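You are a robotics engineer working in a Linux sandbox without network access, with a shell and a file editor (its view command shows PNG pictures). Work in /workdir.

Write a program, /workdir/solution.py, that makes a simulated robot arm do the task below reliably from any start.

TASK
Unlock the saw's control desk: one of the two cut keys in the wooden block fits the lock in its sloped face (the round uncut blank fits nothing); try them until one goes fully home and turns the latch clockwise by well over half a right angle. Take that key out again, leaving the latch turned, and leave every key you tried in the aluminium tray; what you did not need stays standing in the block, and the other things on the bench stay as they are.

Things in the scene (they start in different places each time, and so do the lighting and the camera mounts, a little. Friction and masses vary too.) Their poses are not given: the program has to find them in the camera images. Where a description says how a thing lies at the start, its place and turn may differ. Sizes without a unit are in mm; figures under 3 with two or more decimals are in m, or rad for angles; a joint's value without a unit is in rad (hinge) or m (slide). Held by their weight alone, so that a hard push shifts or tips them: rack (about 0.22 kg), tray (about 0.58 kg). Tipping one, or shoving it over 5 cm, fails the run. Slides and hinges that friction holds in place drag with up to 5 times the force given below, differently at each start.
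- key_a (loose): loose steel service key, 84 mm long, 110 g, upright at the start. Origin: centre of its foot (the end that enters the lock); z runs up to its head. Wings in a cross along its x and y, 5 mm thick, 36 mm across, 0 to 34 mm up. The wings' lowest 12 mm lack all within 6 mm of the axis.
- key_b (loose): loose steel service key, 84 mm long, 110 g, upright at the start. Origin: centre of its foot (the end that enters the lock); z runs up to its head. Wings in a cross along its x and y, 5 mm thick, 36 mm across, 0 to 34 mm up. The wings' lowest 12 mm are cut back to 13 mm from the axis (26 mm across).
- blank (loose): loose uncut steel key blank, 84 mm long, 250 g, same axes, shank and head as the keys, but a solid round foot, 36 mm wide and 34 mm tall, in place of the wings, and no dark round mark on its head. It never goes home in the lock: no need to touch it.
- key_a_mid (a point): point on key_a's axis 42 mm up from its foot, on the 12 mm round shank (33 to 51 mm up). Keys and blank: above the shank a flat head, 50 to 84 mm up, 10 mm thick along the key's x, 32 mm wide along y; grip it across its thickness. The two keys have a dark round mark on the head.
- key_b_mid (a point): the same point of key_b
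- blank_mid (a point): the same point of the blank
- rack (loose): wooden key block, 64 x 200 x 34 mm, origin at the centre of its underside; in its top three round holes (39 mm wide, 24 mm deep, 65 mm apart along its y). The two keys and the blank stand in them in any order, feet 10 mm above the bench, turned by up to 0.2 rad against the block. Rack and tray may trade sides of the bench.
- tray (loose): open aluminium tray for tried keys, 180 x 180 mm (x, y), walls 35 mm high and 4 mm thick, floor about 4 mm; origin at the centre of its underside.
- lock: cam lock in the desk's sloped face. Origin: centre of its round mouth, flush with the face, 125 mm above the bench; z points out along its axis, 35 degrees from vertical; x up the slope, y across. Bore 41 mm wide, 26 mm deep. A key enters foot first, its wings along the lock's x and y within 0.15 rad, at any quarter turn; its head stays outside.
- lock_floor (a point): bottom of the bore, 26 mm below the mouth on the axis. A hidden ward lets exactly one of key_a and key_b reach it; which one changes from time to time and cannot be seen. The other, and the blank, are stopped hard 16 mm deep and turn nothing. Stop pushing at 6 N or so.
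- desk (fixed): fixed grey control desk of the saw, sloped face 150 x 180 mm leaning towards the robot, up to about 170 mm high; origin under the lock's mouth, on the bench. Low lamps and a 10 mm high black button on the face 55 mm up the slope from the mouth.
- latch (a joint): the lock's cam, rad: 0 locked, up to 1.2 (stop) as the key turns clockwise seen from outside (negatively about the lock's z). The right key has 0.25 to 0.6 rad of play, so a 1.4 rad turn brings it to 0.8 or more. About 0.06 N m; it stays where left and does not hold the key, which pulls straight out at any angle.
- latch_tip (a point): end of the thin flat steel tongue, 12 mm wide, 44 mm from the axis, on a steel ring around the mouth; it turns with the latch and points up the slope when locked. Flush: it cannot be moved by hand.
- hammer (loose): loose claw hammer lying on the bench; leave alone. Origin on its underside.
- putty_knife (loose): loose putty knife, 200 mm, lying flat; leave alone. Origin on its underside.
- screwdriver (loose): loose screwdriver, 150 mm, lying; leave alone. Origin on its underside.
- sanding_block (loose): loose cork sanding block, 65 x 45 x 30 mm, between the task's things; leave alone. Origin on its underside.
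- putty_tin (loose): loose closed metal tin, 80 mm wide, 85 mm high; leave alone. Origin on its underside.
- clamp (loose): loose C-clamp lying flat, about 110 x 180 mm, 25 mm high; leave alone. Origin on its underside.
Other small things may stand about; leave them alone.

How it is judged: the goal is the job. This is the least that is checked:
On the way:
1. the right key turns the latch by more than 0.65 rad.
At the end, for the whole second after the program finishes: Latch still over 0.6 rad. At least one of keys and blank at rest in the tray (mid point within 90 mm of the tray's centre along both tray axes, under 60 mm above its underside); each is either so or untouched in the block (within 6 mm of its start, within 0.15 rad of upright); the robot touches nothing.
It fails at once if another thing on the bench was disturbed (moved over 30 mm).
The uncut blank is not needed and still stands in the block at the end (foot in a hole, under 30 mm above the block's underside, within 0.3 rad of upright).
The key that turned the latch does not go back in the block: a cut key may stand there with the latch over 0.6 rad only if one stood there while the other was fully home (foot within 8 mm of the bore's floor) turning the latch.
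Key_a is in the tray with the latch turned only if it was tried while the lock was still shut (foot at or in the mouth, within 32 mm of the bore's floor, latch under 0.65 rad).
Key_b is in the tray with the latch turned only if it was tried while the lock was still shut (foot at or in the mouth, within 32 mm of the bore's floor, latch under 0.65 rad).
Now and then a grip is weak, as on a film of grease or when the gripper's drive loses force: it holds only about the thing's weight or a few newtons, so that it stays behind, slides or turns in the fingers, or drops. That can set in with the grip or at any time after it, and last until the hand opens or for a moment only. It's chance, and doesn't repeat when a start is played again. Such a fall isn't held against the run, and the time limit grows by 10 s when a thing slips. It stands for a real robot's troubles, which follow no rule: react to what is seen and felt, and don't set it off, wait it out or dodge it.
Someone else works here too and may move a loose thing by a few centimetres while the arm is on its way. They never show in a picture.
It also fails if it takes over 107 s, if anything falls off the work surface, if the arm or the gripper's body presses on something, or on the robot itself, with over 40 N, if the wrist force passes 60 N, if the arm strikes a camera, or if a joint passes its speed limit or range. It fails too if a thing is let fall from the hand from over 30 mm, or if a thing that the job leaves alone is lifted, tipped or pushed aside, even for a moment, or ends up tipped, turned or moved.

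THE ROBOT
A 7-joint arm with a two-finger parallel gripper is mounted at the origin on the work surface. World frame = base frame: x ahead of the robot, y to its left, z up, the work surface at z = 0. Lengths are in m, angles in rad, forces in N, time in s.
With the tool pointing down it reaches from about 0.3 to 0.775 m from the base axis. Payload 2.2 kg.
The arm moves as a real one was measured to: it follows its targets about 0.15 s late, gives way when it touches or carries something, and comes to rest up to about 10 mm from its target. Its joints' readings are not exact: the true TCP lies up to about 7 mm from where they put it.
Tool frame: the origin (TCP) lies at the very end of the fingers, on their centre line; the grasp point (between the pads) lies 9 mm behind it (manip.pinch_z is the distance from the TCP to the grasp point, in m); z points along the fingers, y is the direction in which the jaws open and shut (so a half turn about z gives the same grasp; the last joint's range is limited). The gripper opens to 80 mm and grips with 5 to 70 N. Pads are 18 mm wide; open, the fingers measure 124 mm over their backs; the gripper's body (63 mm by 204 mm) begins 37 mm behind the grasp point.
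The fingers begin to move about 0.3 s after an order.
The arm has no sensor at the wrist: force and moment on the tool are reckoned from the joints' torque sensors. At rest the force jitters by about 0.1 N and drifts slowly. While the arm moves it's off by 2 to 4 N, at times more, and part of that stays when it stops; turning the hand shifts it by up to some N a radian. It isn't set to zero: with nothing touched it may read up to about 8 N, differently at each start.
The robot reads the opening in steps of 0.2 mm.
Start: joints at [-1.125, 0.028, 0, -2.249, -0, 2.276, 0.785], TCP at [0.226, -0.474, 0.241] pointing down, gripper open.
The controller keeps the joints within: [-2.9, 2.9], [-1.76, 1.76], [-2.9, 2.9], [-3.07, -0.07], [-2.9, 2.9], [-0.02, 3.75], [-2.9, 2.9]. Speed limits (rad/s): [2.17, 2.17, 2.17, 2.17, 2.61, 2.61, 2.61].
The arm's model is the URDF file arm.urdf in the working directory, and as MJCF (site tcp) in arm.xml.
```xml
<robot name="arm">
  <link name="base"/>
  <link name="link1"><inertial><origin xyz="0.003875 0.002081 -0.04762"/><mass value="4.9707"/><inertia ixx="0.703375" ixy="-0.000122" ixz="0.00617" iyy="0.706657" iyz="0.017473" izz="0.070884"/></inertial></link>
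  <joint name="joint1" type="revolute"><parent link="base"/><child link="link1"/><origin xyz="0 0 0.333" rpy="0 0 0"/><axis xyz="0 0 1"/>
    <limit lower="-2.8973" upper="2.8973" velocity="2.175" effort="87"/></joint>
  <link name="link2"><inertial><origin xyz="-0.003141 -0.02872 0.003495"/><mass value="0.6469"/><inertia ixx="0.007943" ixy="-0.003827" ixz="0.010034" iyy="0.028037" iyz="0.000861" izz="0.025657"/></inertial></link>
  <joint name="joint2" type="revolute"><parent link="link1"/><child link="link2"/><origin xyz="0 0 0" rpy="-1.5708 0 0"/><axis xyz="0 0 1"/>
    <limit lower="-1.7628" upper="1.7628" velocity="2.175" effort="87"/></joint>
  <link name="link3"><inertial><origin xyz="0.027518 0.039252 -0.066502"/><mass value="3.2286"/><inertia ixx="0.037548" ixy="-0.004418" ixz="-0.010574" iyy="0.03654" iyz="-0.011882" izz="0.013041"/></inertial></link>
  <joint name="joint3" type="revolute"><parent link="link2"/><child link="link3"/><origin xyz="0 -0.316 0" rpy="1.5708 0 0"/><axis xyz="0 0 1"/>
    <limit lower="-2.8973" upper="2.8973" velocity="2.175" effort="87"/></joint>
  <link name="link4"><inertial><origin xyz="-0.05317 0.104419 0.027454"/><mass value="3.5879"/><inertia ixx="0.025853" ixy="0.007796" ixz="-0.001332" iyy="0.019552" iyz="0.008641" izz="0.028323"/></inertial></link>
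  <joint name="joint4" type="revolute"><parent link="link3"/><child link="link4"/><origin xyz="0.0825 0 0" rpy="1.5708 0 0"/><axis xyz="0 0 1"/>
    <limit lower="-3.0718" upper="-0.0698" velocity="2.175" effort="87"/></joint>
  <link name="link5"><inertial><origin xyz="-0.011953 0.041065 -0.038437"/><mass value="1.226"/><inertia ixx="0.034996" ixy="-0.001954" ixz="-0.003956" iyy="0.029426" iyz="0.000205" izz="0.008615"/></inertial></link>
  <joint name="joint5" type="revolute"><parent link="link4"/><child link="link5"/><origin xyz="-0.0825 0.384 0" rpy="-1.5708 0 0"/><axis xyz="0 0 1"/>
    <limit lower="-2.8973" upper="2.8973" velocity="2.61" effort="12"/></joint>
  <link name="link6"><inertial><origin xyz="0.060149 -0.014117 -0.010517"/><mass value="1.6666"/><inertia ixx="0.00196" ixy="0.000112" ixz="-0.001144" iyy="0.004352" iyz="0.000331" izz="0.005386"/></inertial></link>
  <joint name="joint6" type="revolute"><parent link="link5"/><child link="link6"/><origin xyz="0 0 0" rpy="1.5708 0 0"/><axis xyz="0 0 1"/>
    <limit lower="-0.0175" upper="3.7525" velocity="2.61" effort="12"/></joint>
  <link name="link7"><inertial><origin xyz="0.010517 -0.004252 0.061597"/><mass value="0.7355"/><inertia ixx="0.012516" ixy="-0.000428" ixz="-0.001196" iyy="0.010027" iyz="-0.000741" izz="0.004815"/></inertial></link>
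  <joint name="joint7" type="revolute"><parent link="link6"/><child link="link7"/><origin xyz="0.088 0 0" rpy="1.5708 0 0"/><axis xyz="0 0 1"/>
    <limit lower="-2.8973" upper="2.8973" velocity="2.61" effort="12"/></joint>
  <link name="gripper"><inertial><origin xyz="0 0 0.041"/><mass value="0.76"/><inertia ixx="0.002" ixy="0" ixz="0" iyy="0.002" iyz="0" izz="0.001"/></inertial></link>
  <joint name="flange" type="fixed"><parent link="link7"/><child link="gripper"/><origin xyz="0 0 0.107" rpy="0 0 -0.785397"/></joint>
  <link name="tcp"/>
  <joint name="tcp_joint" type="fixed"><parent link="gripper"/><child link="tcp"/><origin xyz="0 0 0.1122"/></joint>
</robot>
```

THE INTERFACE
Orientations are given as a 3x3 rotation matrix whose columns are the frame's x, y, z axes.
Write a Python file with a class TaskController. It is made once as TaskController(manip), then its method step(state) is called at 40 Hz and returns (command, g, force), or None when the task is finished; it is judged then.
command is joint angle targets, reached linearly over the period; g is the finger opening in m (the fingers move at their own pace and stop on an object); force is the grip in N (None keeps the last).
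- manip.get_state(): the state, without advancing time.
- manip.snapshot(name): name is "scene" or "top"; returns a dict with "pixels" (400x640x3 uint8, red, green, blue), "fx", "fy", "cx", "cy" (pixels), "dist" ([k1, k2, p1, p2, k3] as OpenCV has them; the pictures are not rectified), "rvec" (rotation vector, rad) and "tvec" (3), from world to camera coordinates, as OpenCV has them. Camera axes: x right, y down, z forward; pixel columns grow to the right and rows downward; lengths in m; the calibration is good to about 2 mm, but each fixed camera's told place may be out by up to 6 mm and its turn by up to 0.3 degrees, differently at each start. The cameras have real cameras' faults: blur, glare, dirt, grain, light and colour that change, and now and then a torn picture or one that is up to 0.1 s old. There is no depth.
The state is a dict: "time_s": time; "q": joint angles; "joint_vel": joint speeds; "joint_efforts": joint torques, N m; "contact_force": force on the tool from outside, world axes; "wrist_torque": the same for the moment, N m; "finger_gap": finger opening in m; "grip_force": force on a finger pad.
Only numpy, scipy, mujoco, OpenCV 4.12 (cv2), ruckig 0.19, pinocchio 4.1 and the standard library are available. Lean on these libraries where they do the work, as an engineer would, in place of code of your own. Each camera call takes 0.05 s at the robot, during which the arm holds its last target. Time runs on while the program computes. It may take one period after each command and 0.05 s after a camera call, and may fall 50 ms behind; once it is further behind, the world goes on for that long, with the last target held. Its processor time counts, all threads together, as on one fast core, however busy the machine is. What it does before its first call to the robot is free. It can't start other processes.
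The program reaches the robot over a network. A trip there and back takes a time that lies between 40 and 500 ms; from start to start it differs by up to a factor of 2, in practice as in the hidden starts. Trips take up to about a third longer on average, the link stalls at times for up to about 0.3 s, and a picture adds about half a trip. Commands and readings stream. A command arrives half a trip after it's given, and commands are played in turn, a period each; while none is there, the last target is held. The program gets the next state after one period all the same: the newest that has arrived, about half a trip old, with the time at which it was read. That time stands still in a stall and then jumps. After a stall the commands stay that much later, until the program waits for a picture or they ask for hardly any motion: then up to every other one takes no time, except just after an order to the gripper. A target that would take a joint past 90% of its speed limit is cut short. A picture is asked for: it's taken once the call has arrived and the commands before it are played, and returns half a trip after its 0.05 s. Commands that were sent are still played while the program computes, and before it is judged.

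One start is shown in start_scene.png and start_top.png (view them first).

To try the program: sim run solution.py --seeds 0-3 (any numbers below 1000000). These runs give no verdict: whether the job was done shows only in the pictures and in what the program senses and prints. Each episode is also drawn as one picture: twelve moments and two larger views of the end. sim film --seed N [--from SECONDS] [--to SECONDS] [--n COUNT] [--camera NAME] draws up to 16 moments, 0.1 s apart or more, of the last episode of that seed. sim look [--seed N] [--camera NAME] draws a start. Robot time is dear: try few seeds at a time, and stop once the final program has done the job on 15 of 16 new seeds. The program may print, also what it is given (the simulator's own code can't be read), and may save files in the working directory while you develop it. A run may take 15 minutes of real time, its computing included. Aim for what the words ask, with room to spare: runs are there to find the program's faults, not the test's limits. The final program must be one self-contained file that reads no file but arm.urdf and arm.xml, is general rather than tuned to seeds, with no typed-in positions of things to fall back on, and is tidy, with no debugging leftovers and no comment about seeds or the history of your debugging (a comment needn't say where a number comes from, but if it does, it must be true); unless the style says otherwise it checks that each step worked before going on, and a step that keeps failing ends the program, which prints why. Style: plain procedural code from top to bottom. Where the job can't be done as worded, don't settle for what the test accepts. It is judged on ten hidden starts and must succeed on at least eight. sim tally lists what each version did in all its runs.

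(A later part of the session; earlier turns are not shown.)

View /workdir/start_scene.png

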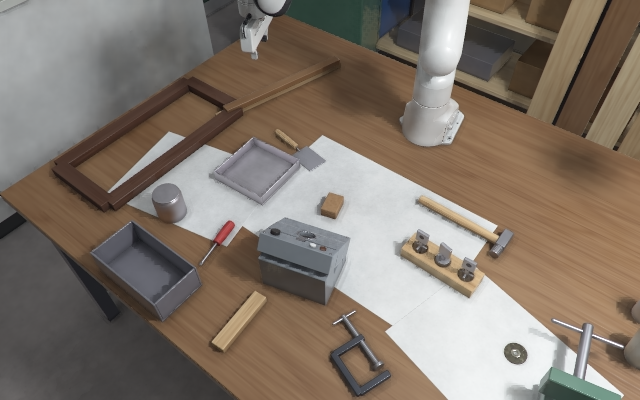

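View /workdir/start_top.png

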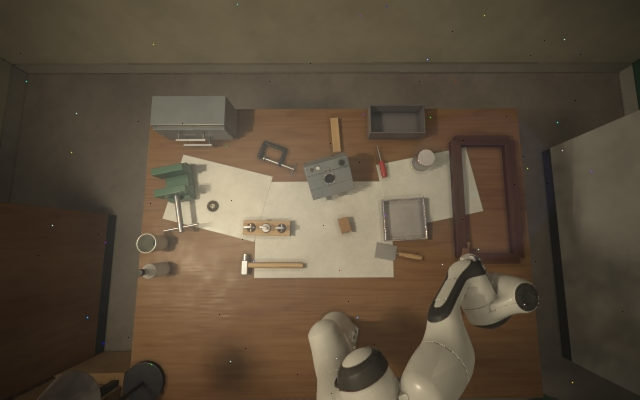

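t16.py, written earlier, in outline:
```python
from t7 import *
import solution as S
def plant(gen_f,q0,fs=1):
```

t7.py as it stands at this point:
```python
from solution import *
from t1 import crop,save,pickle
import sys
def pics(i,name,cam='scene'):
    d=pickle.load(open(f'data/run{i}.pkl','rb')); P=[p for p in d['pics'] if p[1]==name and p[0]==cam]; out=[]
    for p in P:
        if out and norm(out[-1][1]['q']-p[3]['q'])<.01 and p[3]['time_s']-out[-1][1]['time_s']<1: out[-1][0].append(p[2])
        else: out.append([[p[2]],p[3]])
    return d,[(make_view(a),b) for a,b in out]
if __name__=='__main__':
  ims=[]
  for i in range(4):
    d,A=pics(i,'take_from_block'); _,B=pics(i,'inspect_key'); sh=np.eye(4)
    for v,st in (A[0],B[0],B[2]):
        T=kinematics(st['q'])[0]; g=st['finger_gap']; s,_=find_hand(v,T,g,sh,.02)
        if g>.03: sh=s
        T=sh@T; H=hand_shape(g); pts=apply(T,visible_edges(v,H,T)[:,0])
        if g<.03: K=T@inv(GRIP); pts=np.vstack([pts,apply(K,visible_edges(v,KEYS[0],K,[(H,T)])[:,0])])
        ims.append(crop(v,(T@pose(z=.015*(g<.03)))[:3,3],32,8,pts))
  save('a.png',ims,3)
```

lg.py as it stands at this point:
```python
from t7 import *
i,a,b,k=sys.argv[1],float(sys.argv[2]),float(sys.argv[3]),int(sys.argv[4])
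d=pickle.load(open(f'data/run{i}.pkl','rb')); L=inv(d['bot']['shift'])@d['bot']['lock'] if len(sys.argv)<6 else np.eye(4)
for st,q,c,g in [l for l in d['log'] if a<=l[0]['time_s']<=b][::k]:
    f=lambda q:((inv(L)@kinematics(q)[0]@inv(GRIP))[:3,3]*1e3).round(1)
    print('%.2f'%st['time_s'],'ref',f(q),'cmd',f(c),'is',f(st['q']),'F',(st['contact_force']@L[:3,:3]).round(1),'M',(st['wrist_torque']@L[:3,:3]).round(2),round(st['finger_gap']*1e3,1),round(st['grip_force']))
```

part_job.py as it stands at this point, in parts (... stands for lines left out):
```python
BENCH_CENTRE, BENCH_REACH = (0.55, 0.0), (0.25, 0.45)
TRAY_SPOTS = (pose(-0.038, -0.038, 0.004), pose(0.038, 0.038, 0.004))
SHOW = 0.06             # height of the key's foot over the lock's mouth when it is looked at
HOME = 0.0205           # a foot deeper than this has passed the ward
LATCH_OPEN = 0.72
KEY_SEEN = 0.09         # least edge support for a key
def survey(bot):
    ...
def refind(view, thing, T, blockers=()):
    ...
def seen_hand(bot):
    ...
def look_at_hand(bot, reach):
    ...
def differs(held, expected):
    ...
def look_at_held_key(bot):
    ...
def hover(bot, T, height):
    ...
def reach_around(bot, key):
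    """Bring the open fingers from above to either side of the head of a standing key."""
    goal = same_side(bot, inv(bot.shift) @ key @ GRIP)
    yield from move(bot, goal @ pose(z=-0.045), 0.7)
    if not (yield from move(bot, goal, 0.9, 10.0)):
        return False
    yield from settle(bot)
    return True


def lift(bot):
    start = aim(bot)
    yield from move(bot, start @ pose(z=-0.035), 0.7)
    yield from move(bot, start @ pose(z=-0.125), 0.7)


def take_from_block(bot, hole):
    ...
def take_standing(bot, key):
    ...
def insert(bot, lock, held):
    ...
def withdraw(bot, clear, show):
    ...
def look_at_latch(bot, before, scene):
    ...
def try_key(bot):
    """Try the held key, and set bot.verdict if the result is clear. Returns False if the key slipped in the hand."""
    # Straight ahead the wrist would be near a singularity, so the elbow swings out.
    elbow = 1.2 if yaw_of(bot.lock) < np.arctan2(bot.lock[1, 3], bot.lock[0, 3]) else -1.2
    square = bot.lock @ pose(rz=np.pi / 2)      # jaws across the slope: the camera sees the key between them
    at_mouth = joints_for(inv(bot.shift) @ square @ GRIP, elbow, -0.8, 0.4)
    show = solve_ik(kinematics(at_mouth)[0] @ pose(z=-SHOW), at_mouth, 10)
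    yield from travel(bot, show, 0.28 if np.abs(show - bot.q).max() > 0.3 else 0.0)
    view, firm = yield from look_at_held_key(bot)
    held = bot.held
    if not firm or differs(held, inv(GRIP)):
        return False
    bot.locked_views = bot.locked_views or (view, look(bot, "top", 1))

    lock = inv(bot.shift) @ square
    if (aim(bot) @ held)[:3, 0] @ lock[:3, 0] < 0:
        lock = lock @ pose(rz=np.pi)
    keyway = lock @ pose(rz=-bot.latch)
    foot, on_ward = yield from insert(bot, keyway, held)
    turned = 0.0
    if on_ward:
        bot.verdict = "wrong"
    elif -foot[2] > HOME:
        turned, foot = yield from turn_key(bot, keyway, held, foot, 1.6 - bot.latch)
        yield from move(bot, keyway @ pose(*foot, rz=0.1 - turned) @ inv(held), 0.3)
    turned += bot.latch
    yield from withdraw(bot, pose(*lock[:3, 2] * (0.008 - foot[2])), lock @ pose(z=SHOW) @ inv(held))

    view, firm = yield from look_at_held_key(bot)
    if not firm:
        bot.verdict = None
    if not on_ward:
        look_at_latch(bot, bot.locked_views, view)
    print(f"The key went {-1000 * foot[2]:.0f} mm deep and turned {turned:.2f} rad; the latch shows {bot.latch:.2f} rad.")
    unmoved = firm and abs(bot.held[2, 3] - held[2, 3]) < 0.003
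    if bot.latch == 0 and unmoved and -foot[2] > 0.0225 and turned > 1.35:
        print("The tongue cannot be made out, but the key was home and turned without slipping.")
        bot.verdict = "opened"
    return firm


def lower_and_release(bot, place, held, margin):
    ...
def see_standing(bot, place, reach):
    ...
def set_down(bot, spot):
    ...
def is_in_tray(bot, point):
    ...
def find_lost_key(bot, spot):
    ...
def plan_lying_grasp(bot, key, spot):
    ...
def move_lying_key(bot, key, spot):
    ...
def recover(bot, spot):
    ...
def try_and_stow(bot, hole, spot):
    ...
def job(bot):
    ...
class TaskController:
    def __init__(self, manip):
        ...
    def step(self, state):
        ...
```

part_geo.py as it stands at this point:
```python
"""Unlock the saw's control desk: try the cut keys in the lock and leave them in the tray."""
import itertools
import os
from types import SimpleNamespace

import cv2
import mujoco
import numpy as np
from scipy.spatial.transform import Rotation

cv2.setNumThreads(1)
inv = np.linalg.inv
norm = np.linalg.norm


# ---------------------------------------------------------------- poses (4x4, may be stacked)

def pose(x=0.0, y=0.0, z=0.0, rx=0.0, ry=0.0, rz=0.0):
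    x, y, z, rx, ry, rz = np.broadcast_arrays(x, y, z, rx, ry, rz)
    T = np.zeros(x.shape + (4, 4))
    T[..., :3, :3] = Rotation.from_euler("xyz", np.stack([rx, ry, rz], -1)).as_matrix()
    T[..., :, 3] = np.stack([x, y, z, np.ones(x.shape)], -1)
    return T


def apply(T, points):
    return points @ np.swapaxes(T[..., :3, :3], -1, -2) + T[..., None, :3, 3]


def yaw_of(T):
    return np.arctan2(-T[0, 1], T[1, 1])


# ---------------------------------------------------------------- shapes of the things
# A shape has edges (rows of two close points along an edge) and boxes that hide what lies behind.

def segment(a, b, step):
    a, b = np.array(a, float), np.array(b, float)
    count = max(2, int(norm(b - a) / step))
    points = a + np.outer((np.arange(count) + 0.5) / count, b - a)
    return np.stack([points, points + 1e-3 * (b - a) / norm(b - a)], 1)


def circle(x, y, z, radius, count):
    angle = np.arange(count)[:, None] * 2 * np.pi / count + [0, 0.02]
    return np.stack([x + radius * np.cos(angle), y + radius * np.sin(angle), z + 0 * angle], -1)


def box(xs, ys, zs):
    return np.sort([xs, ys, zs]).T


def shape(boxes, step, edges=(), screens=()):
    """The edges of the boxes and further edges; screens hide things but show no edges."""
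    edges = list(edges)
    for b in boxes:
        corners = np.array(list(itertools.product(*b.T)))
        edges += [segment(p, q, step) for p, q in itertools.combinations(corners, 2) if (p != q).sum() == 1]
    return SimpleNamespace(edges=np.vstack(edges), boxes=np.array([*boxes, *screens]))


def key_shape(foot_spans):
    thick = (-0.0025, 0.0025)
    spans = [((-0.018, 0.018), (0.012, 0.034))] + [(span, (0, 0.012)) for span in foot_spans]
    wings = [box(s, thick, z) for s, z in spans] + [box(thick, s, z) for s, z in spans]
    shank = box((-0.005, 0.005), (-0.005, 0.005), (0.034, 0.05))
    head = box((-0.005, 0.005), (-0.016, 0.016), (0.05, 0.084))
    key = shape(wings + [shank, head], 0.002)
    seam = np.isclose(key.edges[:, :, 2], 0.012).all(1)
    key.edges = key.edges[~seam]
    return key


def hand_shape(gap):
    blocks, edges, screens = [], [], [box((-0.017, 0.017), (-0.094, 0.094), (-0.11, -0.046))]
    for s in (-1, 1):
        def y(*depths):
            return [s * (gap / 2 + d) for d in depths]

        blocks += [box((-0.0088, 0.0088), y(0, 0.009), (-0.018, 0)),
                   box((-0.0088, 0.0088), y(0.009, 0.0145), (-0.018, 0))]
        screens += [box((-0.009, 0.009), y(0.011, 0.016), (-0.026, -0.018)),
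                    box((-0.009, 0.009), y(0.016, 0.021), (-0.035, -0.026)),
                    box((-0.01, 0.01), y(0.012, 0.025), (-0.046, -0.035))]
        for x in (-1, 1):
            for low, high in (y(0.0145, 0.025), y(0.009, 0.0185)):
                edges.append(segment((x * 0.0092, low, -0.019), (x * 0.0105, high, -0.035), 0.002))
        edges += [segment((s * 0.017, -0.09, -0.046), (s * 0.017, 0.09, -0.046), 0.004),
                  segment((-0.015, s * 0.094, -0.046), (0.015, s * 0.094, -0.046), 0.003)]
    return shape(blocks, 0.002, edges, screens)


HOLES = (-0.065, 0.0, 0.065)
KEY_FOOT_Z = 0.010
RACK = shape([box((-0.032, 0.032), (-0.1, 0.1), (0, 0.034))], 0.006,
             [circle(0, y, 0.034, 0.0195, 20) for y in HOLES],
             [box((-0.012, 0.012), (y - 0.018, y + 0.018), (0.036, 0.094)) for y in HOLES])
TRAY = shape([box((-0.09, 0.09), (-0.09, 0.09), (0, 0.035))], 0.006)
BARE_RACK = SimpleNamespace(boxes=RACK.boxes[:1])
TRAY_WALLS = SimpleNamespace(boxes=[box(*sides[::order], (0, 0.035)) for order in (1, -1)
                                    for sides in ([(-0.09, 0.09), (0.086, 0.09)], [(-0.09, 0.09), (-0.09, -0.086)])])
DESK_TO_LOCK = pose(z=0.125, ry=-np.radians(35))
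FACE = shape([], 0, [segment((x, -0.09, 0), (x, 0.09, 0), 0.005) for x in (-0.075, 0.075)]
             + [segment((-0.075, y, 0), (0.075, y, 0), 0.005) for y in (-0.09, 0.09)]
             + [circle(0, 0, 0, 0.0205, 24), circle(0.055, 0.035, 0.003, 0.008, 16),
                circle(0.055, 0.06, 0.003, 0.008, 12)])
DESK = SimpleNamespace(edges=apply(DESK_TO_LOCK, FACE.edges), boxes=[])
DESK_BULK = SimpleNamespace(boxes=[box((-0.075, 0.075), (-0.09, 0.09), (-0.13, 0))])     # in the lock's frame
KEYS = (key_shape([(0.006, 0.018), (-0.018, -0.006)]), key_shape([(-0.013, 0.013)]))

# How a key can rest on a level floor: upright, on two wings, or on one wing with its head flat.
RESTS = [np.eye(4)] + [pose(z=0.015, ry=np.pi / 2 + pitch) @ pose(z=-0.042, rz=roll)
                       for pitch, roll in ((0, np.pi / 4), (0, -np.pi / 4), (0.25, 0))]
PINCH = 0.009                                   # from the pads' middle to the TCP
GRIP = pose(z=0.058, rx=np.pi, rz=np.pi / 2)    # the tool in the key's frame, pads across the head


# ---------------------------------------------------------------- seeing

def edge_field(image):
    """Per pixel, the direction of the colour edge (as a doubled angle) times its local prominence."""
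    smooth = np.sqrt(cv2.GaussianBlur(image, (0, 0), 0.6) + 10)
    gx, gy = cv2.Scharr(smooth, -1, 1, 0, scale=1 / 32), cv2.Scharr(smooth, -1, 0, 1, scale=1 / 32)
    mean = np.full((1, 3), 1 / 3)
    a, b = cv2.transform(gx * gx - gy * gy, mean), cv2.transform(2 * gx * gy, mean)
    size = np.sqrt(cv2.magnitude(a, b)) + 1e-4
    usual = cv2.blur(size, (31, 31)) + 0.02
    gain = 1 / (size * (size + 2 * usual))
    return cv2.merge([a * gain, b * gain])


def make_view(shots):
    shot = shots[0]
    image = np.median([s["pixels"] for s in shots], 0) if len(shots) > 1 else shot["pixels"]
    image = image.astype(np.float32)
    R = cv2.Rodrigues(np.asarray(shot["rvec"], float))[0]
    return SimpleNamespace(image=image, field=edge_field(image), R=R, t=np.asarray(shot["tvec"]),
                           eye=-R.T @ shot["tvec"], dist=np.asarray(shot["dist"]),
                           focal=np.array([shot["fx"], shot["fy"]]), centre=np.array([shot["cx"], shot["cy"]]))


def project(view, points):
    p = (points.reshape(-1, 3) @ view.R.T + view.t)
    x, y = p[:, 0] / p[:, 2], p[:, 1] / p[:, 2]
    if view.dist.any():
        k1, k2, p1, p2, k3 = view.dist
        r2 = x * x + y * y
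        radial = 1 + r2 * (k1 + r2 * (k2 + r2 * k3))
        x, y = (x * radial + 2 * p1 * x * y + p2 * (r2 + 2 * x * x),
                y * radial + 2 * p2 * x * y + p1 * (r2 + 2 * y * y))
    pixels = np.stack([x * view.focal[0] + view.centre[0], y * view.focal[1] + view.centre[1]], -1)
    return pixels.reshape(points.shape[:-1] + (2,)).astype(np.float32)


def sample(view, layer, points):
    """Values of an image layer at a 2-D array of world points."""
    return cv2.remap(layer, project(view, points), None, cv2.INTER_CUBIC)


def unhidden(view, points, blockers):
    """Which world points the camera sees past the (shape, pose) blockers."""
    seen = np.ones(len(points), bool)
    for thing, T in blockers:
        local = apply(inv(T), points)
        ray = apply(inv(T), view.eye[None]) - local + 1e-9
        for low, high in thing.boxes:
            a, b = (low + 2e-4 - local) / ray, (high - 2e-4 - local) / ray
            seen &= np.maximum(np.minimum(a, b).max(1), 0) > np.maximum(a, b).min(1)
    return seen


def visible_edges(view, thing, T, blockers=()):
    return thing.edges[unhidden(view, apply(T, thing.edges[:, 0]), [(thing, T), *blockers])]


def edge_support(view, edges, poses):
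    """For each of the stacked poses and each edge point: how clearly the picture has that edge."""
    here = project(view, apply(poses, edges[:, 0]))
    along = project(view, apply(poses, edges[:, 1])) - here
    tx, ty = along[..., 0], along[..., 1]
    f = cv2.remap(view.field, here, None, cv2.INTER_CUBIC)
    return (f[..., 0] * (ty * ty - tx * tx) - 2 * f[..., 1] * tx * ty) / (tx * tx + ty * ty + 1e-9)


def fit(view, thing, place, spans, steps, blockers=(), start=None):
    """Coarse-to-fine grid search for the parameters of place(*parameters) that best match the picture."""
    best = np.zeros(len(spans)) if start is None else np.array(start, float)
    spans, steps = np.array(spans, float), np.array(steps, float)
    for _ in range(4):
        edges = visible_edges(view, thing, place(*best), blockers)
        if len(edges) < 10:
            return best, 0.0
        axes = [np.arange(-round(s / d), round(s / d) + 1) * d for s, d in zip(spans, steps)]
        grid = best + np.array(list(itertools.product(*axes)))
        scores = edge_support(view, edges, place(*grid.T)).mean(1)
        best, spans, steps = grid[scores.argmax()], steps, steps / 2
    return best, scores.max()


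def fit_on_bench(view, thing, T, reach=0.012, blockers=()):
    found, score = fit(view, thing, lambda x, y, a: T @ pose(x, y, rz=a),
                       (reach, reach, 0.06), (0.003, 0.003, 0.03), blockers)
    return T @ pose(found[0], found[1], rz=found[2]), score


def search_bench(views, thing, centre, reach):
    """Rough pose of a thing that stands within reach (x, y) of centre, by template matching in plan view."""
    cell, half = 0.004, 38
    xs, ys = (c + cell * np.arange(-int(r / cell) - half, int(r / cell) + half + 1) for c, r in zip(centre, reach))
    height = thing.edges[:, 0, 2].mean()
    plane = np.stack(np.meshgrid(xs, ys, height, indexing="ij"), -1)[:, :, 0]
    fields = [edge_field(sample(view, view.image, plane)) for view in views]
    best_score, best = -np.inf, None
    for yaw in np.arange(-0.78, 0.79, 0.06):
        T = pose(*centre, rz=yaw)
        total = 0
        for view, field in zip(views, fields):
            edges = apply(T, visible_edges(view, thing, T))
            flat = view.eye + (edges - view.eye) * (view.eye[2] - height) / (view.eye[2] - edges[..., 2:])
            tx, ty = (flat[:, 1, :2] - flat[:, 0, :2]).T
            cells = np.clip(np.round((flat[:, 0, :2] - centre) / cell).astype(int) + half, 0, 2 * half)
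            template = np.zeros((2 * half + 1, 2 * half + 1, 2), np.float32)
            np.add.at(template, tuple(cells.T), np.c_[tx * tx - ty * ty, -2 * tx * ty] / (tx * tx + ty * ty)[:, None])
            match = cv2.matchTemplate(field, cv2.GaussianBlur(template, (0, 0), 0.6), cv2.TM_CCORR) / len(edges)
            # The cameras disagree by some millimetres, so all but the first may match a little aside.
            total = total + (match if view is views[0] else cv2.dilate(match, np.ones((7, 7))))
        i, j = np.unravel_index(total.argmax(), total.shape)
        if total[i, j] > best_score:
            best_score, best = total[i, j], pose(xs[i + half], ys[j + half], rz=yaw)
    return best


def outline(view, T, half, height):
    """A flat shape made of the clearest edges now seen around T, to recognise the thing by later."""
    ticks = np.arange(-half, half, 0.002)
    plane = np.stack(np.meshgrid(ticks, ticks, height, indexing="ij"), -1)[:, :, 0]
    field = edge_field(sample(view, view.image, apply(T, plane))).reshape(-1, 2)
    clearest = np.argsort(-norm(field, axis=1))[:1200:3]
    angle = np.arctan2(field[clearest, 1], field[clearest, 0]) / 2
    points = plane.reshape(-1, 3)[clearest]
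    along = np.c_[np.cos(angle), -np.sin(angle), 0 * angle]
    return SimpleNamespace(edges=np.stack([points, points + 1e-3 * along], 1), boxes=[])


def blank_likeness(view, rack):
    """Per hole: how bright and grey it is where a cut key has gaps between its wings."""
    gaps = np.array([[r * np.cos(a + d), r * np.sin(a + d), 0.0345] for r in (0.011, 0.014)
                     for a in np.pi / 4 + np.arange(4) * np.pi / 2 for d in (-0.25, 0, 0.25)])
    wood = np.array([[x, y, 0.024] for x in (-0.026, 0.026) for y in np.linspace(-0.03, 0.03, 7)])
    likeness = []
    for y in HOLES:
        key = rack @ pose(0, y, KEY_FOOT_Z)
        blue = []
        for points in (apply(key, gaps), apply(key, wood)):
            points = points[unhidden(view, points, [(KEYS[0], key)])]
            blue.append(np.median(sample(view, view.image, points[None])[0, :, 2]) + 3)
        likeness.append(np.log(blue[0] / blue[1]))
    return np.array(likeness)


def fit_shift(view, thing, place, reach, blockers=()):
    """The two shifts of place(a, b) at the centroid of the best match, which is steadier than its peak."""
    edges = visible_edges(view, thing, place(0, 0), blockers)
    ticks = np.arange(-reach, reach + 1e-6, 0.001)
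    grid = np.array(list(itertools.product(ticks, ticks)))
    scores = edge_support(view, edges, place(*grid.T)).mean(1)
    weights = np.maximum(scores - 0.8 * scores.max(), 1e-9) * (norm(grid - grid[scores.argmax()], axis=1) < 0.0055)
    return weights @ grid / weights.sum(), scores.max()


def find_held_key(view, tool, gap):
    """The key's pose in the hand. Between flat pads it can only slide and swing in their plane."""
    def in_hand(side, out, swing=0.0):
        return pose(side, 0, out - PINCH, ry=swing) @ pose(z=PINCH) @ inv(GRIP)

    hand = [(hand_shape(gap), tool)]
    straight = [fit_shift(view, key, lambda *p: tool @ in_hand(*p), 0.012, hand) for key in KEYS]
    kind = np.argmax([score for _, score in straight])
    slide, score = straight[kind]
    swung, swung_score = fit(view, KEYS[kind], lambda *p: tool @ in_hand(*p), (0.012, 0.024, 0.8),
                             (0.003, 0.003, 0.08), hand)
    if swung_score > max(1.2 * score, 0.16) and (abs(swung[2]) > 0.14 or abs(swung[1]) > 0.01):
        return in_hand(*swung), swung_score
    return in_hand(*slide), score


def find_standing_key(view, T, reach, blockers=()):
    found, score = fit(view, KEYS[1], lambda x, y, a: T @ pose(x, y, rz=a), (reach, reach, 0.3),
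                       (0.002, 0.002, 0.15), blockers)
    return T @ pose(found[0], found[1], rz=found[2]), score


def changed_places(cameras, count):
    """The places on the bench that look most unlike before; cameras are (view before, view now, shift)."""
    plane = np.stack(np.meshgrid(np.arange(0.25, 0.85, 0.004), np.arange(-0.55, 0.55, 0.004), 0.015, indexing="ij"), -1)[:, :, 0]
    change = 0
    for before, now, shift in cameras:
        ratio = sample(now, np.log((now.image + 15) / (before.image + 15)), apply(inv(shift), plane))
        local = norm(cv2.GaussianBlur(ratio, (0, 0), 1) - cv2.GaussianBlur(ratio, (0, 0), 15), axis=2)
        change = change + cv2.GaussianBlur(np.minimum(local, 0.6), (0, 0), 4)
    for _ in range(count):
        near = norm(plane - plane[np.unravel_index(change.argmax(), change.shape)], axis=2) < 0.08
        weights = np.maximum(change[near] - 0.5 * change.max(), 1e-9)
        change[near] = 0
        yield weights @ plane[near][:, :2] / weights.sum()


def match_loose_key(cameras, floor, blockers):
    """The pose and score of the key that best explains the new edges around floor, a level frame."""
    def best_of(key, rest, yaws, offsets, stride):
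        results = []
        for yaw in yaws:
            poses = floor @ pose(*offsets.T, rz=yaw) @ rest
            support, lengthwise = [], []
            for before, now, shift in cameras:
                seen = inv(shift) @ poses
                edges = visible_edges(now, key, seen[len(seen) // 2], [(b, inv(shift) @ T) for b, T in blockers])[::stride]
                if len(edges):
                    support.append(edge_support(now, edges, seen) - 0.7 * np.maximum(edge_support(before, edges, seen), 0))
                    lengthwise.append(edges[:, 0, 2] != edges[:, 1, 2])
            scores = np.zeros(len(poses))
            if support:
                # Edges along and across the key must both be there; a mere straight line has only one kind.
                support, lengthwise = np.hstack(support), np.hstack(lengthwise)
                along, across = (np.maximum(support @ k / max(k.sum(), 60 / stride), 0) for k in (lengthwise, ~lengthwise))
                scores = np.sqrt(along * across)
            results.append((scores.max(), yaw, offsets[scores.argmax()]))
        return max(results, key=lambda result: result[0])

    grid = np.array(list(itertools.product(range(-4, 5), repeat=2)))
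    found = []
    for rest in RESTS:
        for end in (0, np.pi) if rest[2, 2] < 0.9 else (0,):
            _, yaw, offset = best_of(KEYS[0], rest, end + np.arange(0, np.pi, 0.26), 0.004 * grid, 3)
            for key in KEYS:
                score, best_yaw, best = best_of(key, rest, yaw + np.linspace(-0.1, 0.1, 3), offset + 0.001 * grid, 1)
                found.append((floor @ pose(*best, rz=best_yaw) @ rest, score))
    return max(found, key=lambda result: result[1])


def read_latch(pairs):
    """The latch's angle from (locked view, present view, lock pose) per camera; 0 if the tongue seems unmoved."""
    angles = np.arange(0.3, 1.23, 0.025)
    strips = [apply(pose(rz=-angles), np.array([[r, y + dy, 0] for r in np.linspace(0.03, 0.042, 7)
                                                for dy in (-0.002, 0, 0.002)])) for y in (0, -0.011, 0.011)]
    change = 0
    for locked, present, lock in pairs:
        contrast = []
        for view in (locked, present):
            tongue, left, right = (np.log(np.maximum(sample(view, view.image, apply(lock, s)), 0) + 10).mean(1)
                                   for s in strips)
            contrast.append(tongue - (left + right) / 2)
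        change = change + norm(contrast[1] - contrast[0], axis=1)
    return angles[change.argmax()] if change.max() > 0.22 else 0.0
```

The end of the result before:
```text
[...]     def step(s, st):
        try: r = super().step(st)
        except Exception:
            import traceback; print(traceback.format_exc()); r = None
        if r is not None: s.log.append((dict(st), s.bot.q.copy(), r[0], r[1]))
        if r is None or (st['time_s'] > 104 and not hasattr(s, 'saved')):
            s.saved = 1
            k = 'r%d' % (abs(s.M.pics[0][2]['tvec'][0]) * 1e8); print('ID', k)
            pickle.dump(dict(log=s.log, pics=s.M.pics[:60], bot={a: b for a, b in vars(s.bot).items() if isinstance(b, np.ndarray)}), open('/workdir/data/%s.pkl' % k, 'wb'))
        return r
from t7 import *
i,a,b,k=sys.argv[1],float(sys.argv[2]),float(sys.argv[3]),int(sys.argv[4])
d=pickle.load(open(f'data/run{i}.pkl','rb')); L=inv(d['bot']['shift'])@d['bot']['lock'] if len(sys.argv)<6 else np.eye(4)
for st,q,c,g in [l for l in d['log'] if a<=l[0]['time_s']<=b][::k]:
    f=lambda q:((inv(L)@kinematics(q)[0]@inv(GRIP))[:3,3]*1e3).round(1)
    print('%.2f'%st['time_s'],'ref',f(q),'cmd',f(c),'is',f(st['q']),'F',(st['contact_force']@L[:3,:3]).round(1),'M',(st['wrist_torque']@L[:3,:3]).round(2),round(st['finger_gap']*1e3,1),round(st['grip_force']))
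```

```bash
cd /workdir && cat part_geo.py part_arm.py part_job.py > solution.py && cat > t17.py <<'E'
from t16 import *
def ra(bot,key,dip,rounds=2,T=0.6):
    goal = same_side(bot, key @ GRIP)
    yield from move(bot, goal @ pose(z=-0.045), 0.7)
    yield from move(bot, goal@pose(z=dip), 0.9)
    if dip: yield from move(bot, goal, T)
    yield from settle(bot,rounds)
def lf(bot,T=0.7):
    start = aim(bot)
    yield from move(bot, start @ pose(z=-0.035), T)
    yield from move(bot, start @ pose(z=-0.125), 0.7)
def lfb(bot,v=.02,k=1.3):
    start=aim(bot); p0=tool(bot)[:3,3]
    for n in range(200):
        now=tool(bot)[:3,3]
        if now[2]-p0[2]>.024: break
        e=(p0-now)*[1,1,0]
        bot.trim=bot.trim+k*PERIOD*np.linalg.pinv(kinematics(bot.q)[1])[:,:3]@e
        yield from tick(bot,solve_ik(start@pose(z=-v*PERIOD*(n+1)),bot.q),True)
    yield from move(bot, start @ pose(z=-0.125), 0.7)
V={'base':(lambda b,K:ra(b,K,0),lf),'dip8':(lambda b,K:ra(b,K,.008),lf),'dip12':(lambda b,K:ra(b,K,.012),lf),'dip12slow':(lambda b,K:ra(b,K,.012),lambda b:lf(b,1.2)),'dip12 nosettle':(lambda b,K:ra(b,K,.012,0),lambda b:lf(b,1.2)),'fb':(lambda b,K:ra(b,K,0),lfb),'dipfb':(lambda b,K:ra(b,K,0.012),lfb)}
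if __name__=='__main__':
 for name,(A,B) in V.items():
  print(name)
  for x,y in ((.54,.31),(.45,.25),(.52,-.27),(.57,.39)):
    o=''
    for fs in (.8,1,1.2,1.4):
        K=pose(x,y,.01)
        def g(bot):
            yield from A(bot,K); bot.holding=True; yield from wait(bot,.3); bot.mark=1; yield from wait(bot,.05); yield from B(bot); yield from wait(bot,.4)
        P=plant(g,joints_for(pose(z=.09)@K@GRIP,0,-.5),fs); e=P[0]-K[:3,3]; P=P-P[0]; n=(P[:,2]<.024).sum(); P=P[:n]*1e3
        o+=f'  e{(e*1e3).round(1)} dev {norm(P[:,:2],axis=1).max():.1f}'
    print(o)
E
python t17.py
```

```text
base
  e[ 1.3  0.8 -1. ] dev 1.9  e[ 0.3  0.2 -1. ] dev 5.3  e[-0.3 -0.1 -0.1] dev 8.1  e[-0.9 -0.5  0.4] dev 10.6
  e[ 1.5  0.9 -0.5] dev 1.5  e[ 1.   0.6 -1.5] dev 4.1  e[ 0.1  0.1 -0.7] dev 7.3  e[-0.3 -0.2  0.2] dev 9.9
  e[ 1.6 -0.8 -0.7] dev 1.6  e[ 0.4 -0.2 -1.2] dev 5.2  e[-0.1  0.1 -0.3] dev 7.8  e[-0.7  0.4  0.5] dev 10.4
  e[ 1.1  0.8 -1.2] dev 2.3  e[ 0.   0.  -0.6] dev 5.8  e[-0.6 -0.4 -0. ] dev 8.6  e[-0.1 -0.  -0.7] dev 10.7
dip8
  e[-0.4 -0.2  0.8] dev 2.6  e[-0.3 -0.1 -0.7] dev 2.1  e[ 0.   0.1 -1. ] dev 2.6  e[-0.3 -0.1 -1.1] dev 4.9
  e[-1.4 -0.7  0.6] dev 3.4  e[0.6 0.4 0.3] dev 2.7  e[ 0.   0.1 -0.9] dev 1.9  e[ 0.   0.  -1.2] dev 3.1
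  e[-0.5  0.3  0.9] dev 2.7  e[-0.4  0.3 -0.6] dev 2.3  e[ 0.2 -0.  -0.9] dev 2.2  e[-0.2  0.1 -1.2] dev 4.2
  e[-0.3 -0.2  0.6] dev 2.5  e[-0.   0.  -0.7] dev 1.9  e[-0.4 -0.2 -1.1] dev 3.8  e[0.3 0.3 0.3] dev 6.0
dip12
  e[-1.5 -0.8  0.6] dev 3.4  e[0.4 0.3 0.3] dev 3.0  e[ 0.1  0.1 -1. ] dev 2.1  e[-0.2 -0.1 -0.1] dev 2.4
  e[-1.5 -0.8  0.8] dev 4.1  e[0.2 0.2 0.8] dev 3.0  e[-0.4 -0.2 -0.7] dev 2.6  e[-0.8 -0.4 -0. ] dev 2.1
  e[-1.6  0.9  0.8] dev 3.8  e[ 0.3 -0.1  0.5] dev 3.0  e[-0.1  0.1 -0.9] dev 2.3  e[-0.4  0.2 -0.1] dev 2.1
  e[-0.8 -0.5  0.8] dev 2.9  e[0.5 0.4 0.1] dev 2.9  e[ 0.5  0.4 -1. ] dev 2.1  e[-0.2 -0.1 -1.5] dev 4.4
dip12slow
  e[-1.5 -0.8  0.6] dev 2.9  e[0.4 0.3 0.3] dev 2.2  e[ 0.1  0.1 -1. ] dev 1.3  e[-0.2 -0.1 -0.1] dev 1.7
  e[-1.5 -0.8  0.8] dev 3.6  e[0.2 0.2 0.8] dev 2.2  e[-0.4 -0.2 -0.7] dev 1.8  e[-0.8 -0.4 -0. ] dev 1.3
  e[-1.6  0.9  0.8] dev 3.4  e[ 0.3 -0.1  0.5] dev 2.2  e[-0.1  0.1 -0.9] dev 1.5  e[-0.4  0.2 -0.1] dev 1.3
  e[-0.8 -0.5  0.8] dev 2.2  e[0.5 0.4 0.1] dev 2.1  e[ 0.5  0.4 -1. ] dev 1.4  e[-0.2 -0.1 -1.5] dev 3.7
dip12 nosettle
  e[-0.9 -0.5  1.1] dev 2.3  e[0.4 0.3 0.3] dev 2.2  e[ 1.6  0.9 -0.5] dev 2.3  e[ 1.7  1.  -0.8] dev 3.5
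  e[-0.9 -0.5  1.6] dev 2.2  e[0.2 0.2 0.8] dev 2.2  e[ 1.3  0.8 -0. ] dev 2.2  e[ 2.2  1.3 -0.8] dev 2.5
  e[-0.9  0.5  1.3] dev 2.3  e[ 0.3 -0.1  0.5] dev 2.2  e[ 1.6 -0.8 -0.3] dev 2.2  e[ 2.  -1.  -0.8] dev 3.1
  e[-0.8 -0.5  0.8] dev 2.2  e[0.5 0.4 0.1] dev 2.1  e[ 1.3  1.  -0.5] dev 2.7  e[ 1.   0.8 -0.3] dev 4.5
fb
  e[ 1.3  0.8 -1. ] dev 1.9  e[ 0.3  0.2 -1. ] dev 4.5  e[-0.3 -0.1 -0.1] dev 6.0  e[-0.9 -0.5  0.4] dev 7.7
  e[ 1.5  0.9 -0.5] dev 2.4  e[ 1.   0.6 -1.5] dev 3.8  e[ 0.1  0.1 -0.7] dev 6.1  e[-0.3 -0.2  0.2] dev 7.3
  e[ 1.6 -0.8 -0.7] dev 2.1  e[ 0.4 -0.2 -1.2] dev 4.4  e[-0.1  0.1 -0.3] dev 6.0  e[-0.7  0.4  0.5] dev 7.5
  e[ 1.1  0.8 -1.2] dev 2.1  e[ 0.   0.  -0.6] dev 4.5  e[-0.6 -0.4 -0. ] dev 6.2  e[-0.1 -0.  -0.7] dev 8.2
dipfb
  e[-1.5 -0.8  0.6] dev 2.1  e[0.4 0.3 0.3] dev 1.7  e[ 0.1  0.1 -1. ] dev 1.0  e[-0.2 -0.1 -0.1] dev 1.4
  e[-1.5 -0.8  0.8] dev 2.7  e[0.2 0.2 0.8] dev 1.7  e[-0.4 -0.2 -0.7] dev 1.4  e[-0.8 -0.4 -0. ] dev 1.0
  e[-1.6  0.9  0.8] dev 2.6  e[ 0.3 -0.1  0.5] dev 1.7  e[-0.1  0.1 -0.9] dev 1.1  e[-0.4  0.2 -0.1] dev 1.0
  e[-0.8 -0.5  0.8] dev 1.7  e[0.5 0.4 0.1] dev 1.7  e[ 0.5  0.4 -1. ] dev 1.1  e[-0.2 -0.1 -1.5] dev 3.2
```

```bash
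cd /workdir && python - <<'E'
from t7 import *
for i in range(2,16):
    d=pickle.load(open(f'data/run{i}.pkl','rb')); print(i,(d['bot']['held'][:3,3]*1e3).round(1),(d['bot']['shift'][:3,3]*1e3).round(1))
E
python - <<'E'
import re
p='/workdir/part_job.py'; s=open(p).read()
s=s.replace('''    """Bring the open fingers from above to either side of the head of a standing key."""
    goal = same_side(bot, inv(bot.shift) @ key @ GRIP)
    yield from move(bot, goal @ pose(z=-0.045), 0.7)
    if not (yield from move(bot, goal, 0.9, 10.0)):
        return False
    yield from settle(bot)
''','''    """Bring the open fingers to either side of the head of a standing key.

    The hand swerves when the joints' friction reverses, so it dips and is already rising when it grips."""
    goal = same_side(bot, inv(bot.shift) @ key @ GRIP)
    yield from move(bot, goal @ pose(z=-0.045), 0.7)
    if not (yield from move(bot, goal @ pose(z=0.011), 1.0, 10.0)):
        return False
    yield from move(bot, goal, 0.6)
    yield from settle(bot)
''')
s=s.replace("start @ pose(z=-0.035), 0.7)","start @ pose(z=-0.035), 1.3)")
s=s.replace('''    print(f"The key went {-1000 * foot[2]:.0f} mm deep and turned {turned:.2f} rad; the latch shows {bot.latch:.2f} rad.")''','''    print(f"The key went {-1000 * foot[2]:.0f} mm deep and turned {turned:.2f} rad; latch at {bot.latch:.2f} rad.")''')
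open(p,'w').write(s)
p='/workdir/part_geo.py'; s=open(p).read()
s=s.replace("GRIP = pose(z=0.058,","GRIP = pose(z=0.060,")
s=s.replace('''    plane = np.stack(np.meshgrid(np.arange(0.25, 0.85, 0.004), np.arange(-0.55, 0.55, 0.004), 0.015, indexing="ij"), -1)[:, :, 0]
''','''    plane = level_grid(np.arange(0.25, 0.85, 0.004), np.arange(-0.55, 0.55, 0.004), 0.015)
''')
s=s.replace('''np.stack(np.meshgrid(xs, ys, height, indexing="ij"), -1)[:, :, 0]''','level_grid(xs, ys, height)')
s=s.replace('''np.stack(np.meshgrid(ticks, ticks, height, indexing="ij"), -1)[:, :, 0]''','level_grid(ticks, ticks, height)')
s=s.replace('''def yaw_of(T):
    return np.arctan2(-T[0, 1], T[1, 1])
''','''def yaw_of(T):
    return np.arctan2(-T[0, 1], T[1, 1])


def level_grid(xs, ys, height):
    return np.stack(np.meshgrid(xs, ys, height, indexing="ij"), -1)[:, :, 0]
''')
s=s.replace('''                edges = visible_edges(now, key, seen[len(seen) // 2], [(b, inv(shift) @ T) for b, T in blockers])[::stride]
                if len(edges):
                    support.append(edge_support(now, edges, seen) - 0.7 * np.maximum(edge_support(before, edges, seen), 0))
''','''                screens = [(thing, inv(shift) @ T) for thing, T in blockers]
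                edges = visible_edges(now, key, seen[len(seen) // 2], screens)[::stride]
                if len(edges):
                    old = np.maximum(edge_support(before, edges, seen), 0)
                    support.append(edge_support(now, edges, seen) - 0.7 * old)
''')
s=s.replace('''                along, across = (np.maximum(support @ k / max(k.sum(), 60 / stride), 0) for k in (lengthwise, ~lengthwise))
''','''                along, across = (np.maximum(support @ kind / max(kind.sum(), 60 / stride), 0)
                                 for kind in (lengthwise, ~lengthwise))
''')
open(p,'w').write(s)
E
cat inj.py plan.py
```

```text

# development only: imitate grip faults
import json
_PLAN = json.load(open('/workdir/plan.json'))
_TD = TaskController
class TaskController(_TD):
    def step(s, st):
        r = super().step(st)
        if r is None: return r
        if not hasattr(s, 'plan'):
            s.plan = _PLAN.get('%d' % (abs(s.M.pics[0][2]['tvec'][0]) * 1e8)); s.n = 0; s.on = None
        if not s.plan: return r
        names, g = [], s.steps
        while g is not None: names.append(g.gi_code.co_name); g = g.gi_yieldfrom
        where, after, gap, force, dur = s.plan
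        if s.on is None and all(w in names for w in where.split()):
            s.n += 1
            if s.n > after: s.on = 0; print('INJECT', st['time_s'], s.plan)
        if s.on is not None and s.on < dur:
            s.on += 1
            if r[1] > 0: s.on = dur
            else: return r[0], gap, force
        return r
import sys,json,pickle
P=eval(sys.argv[1]); json.dump({'%d'%(abs(pickle.load(open(f'data/s{i}.pkl','rb'))['scene'][0]['tvec'][0])*1e8):p for i,p in P.items()},open('plan.json','w'))
Traceback (most recent call last):
  File "<stdin>", line 3, in <module>
KeyError: 'held'
```

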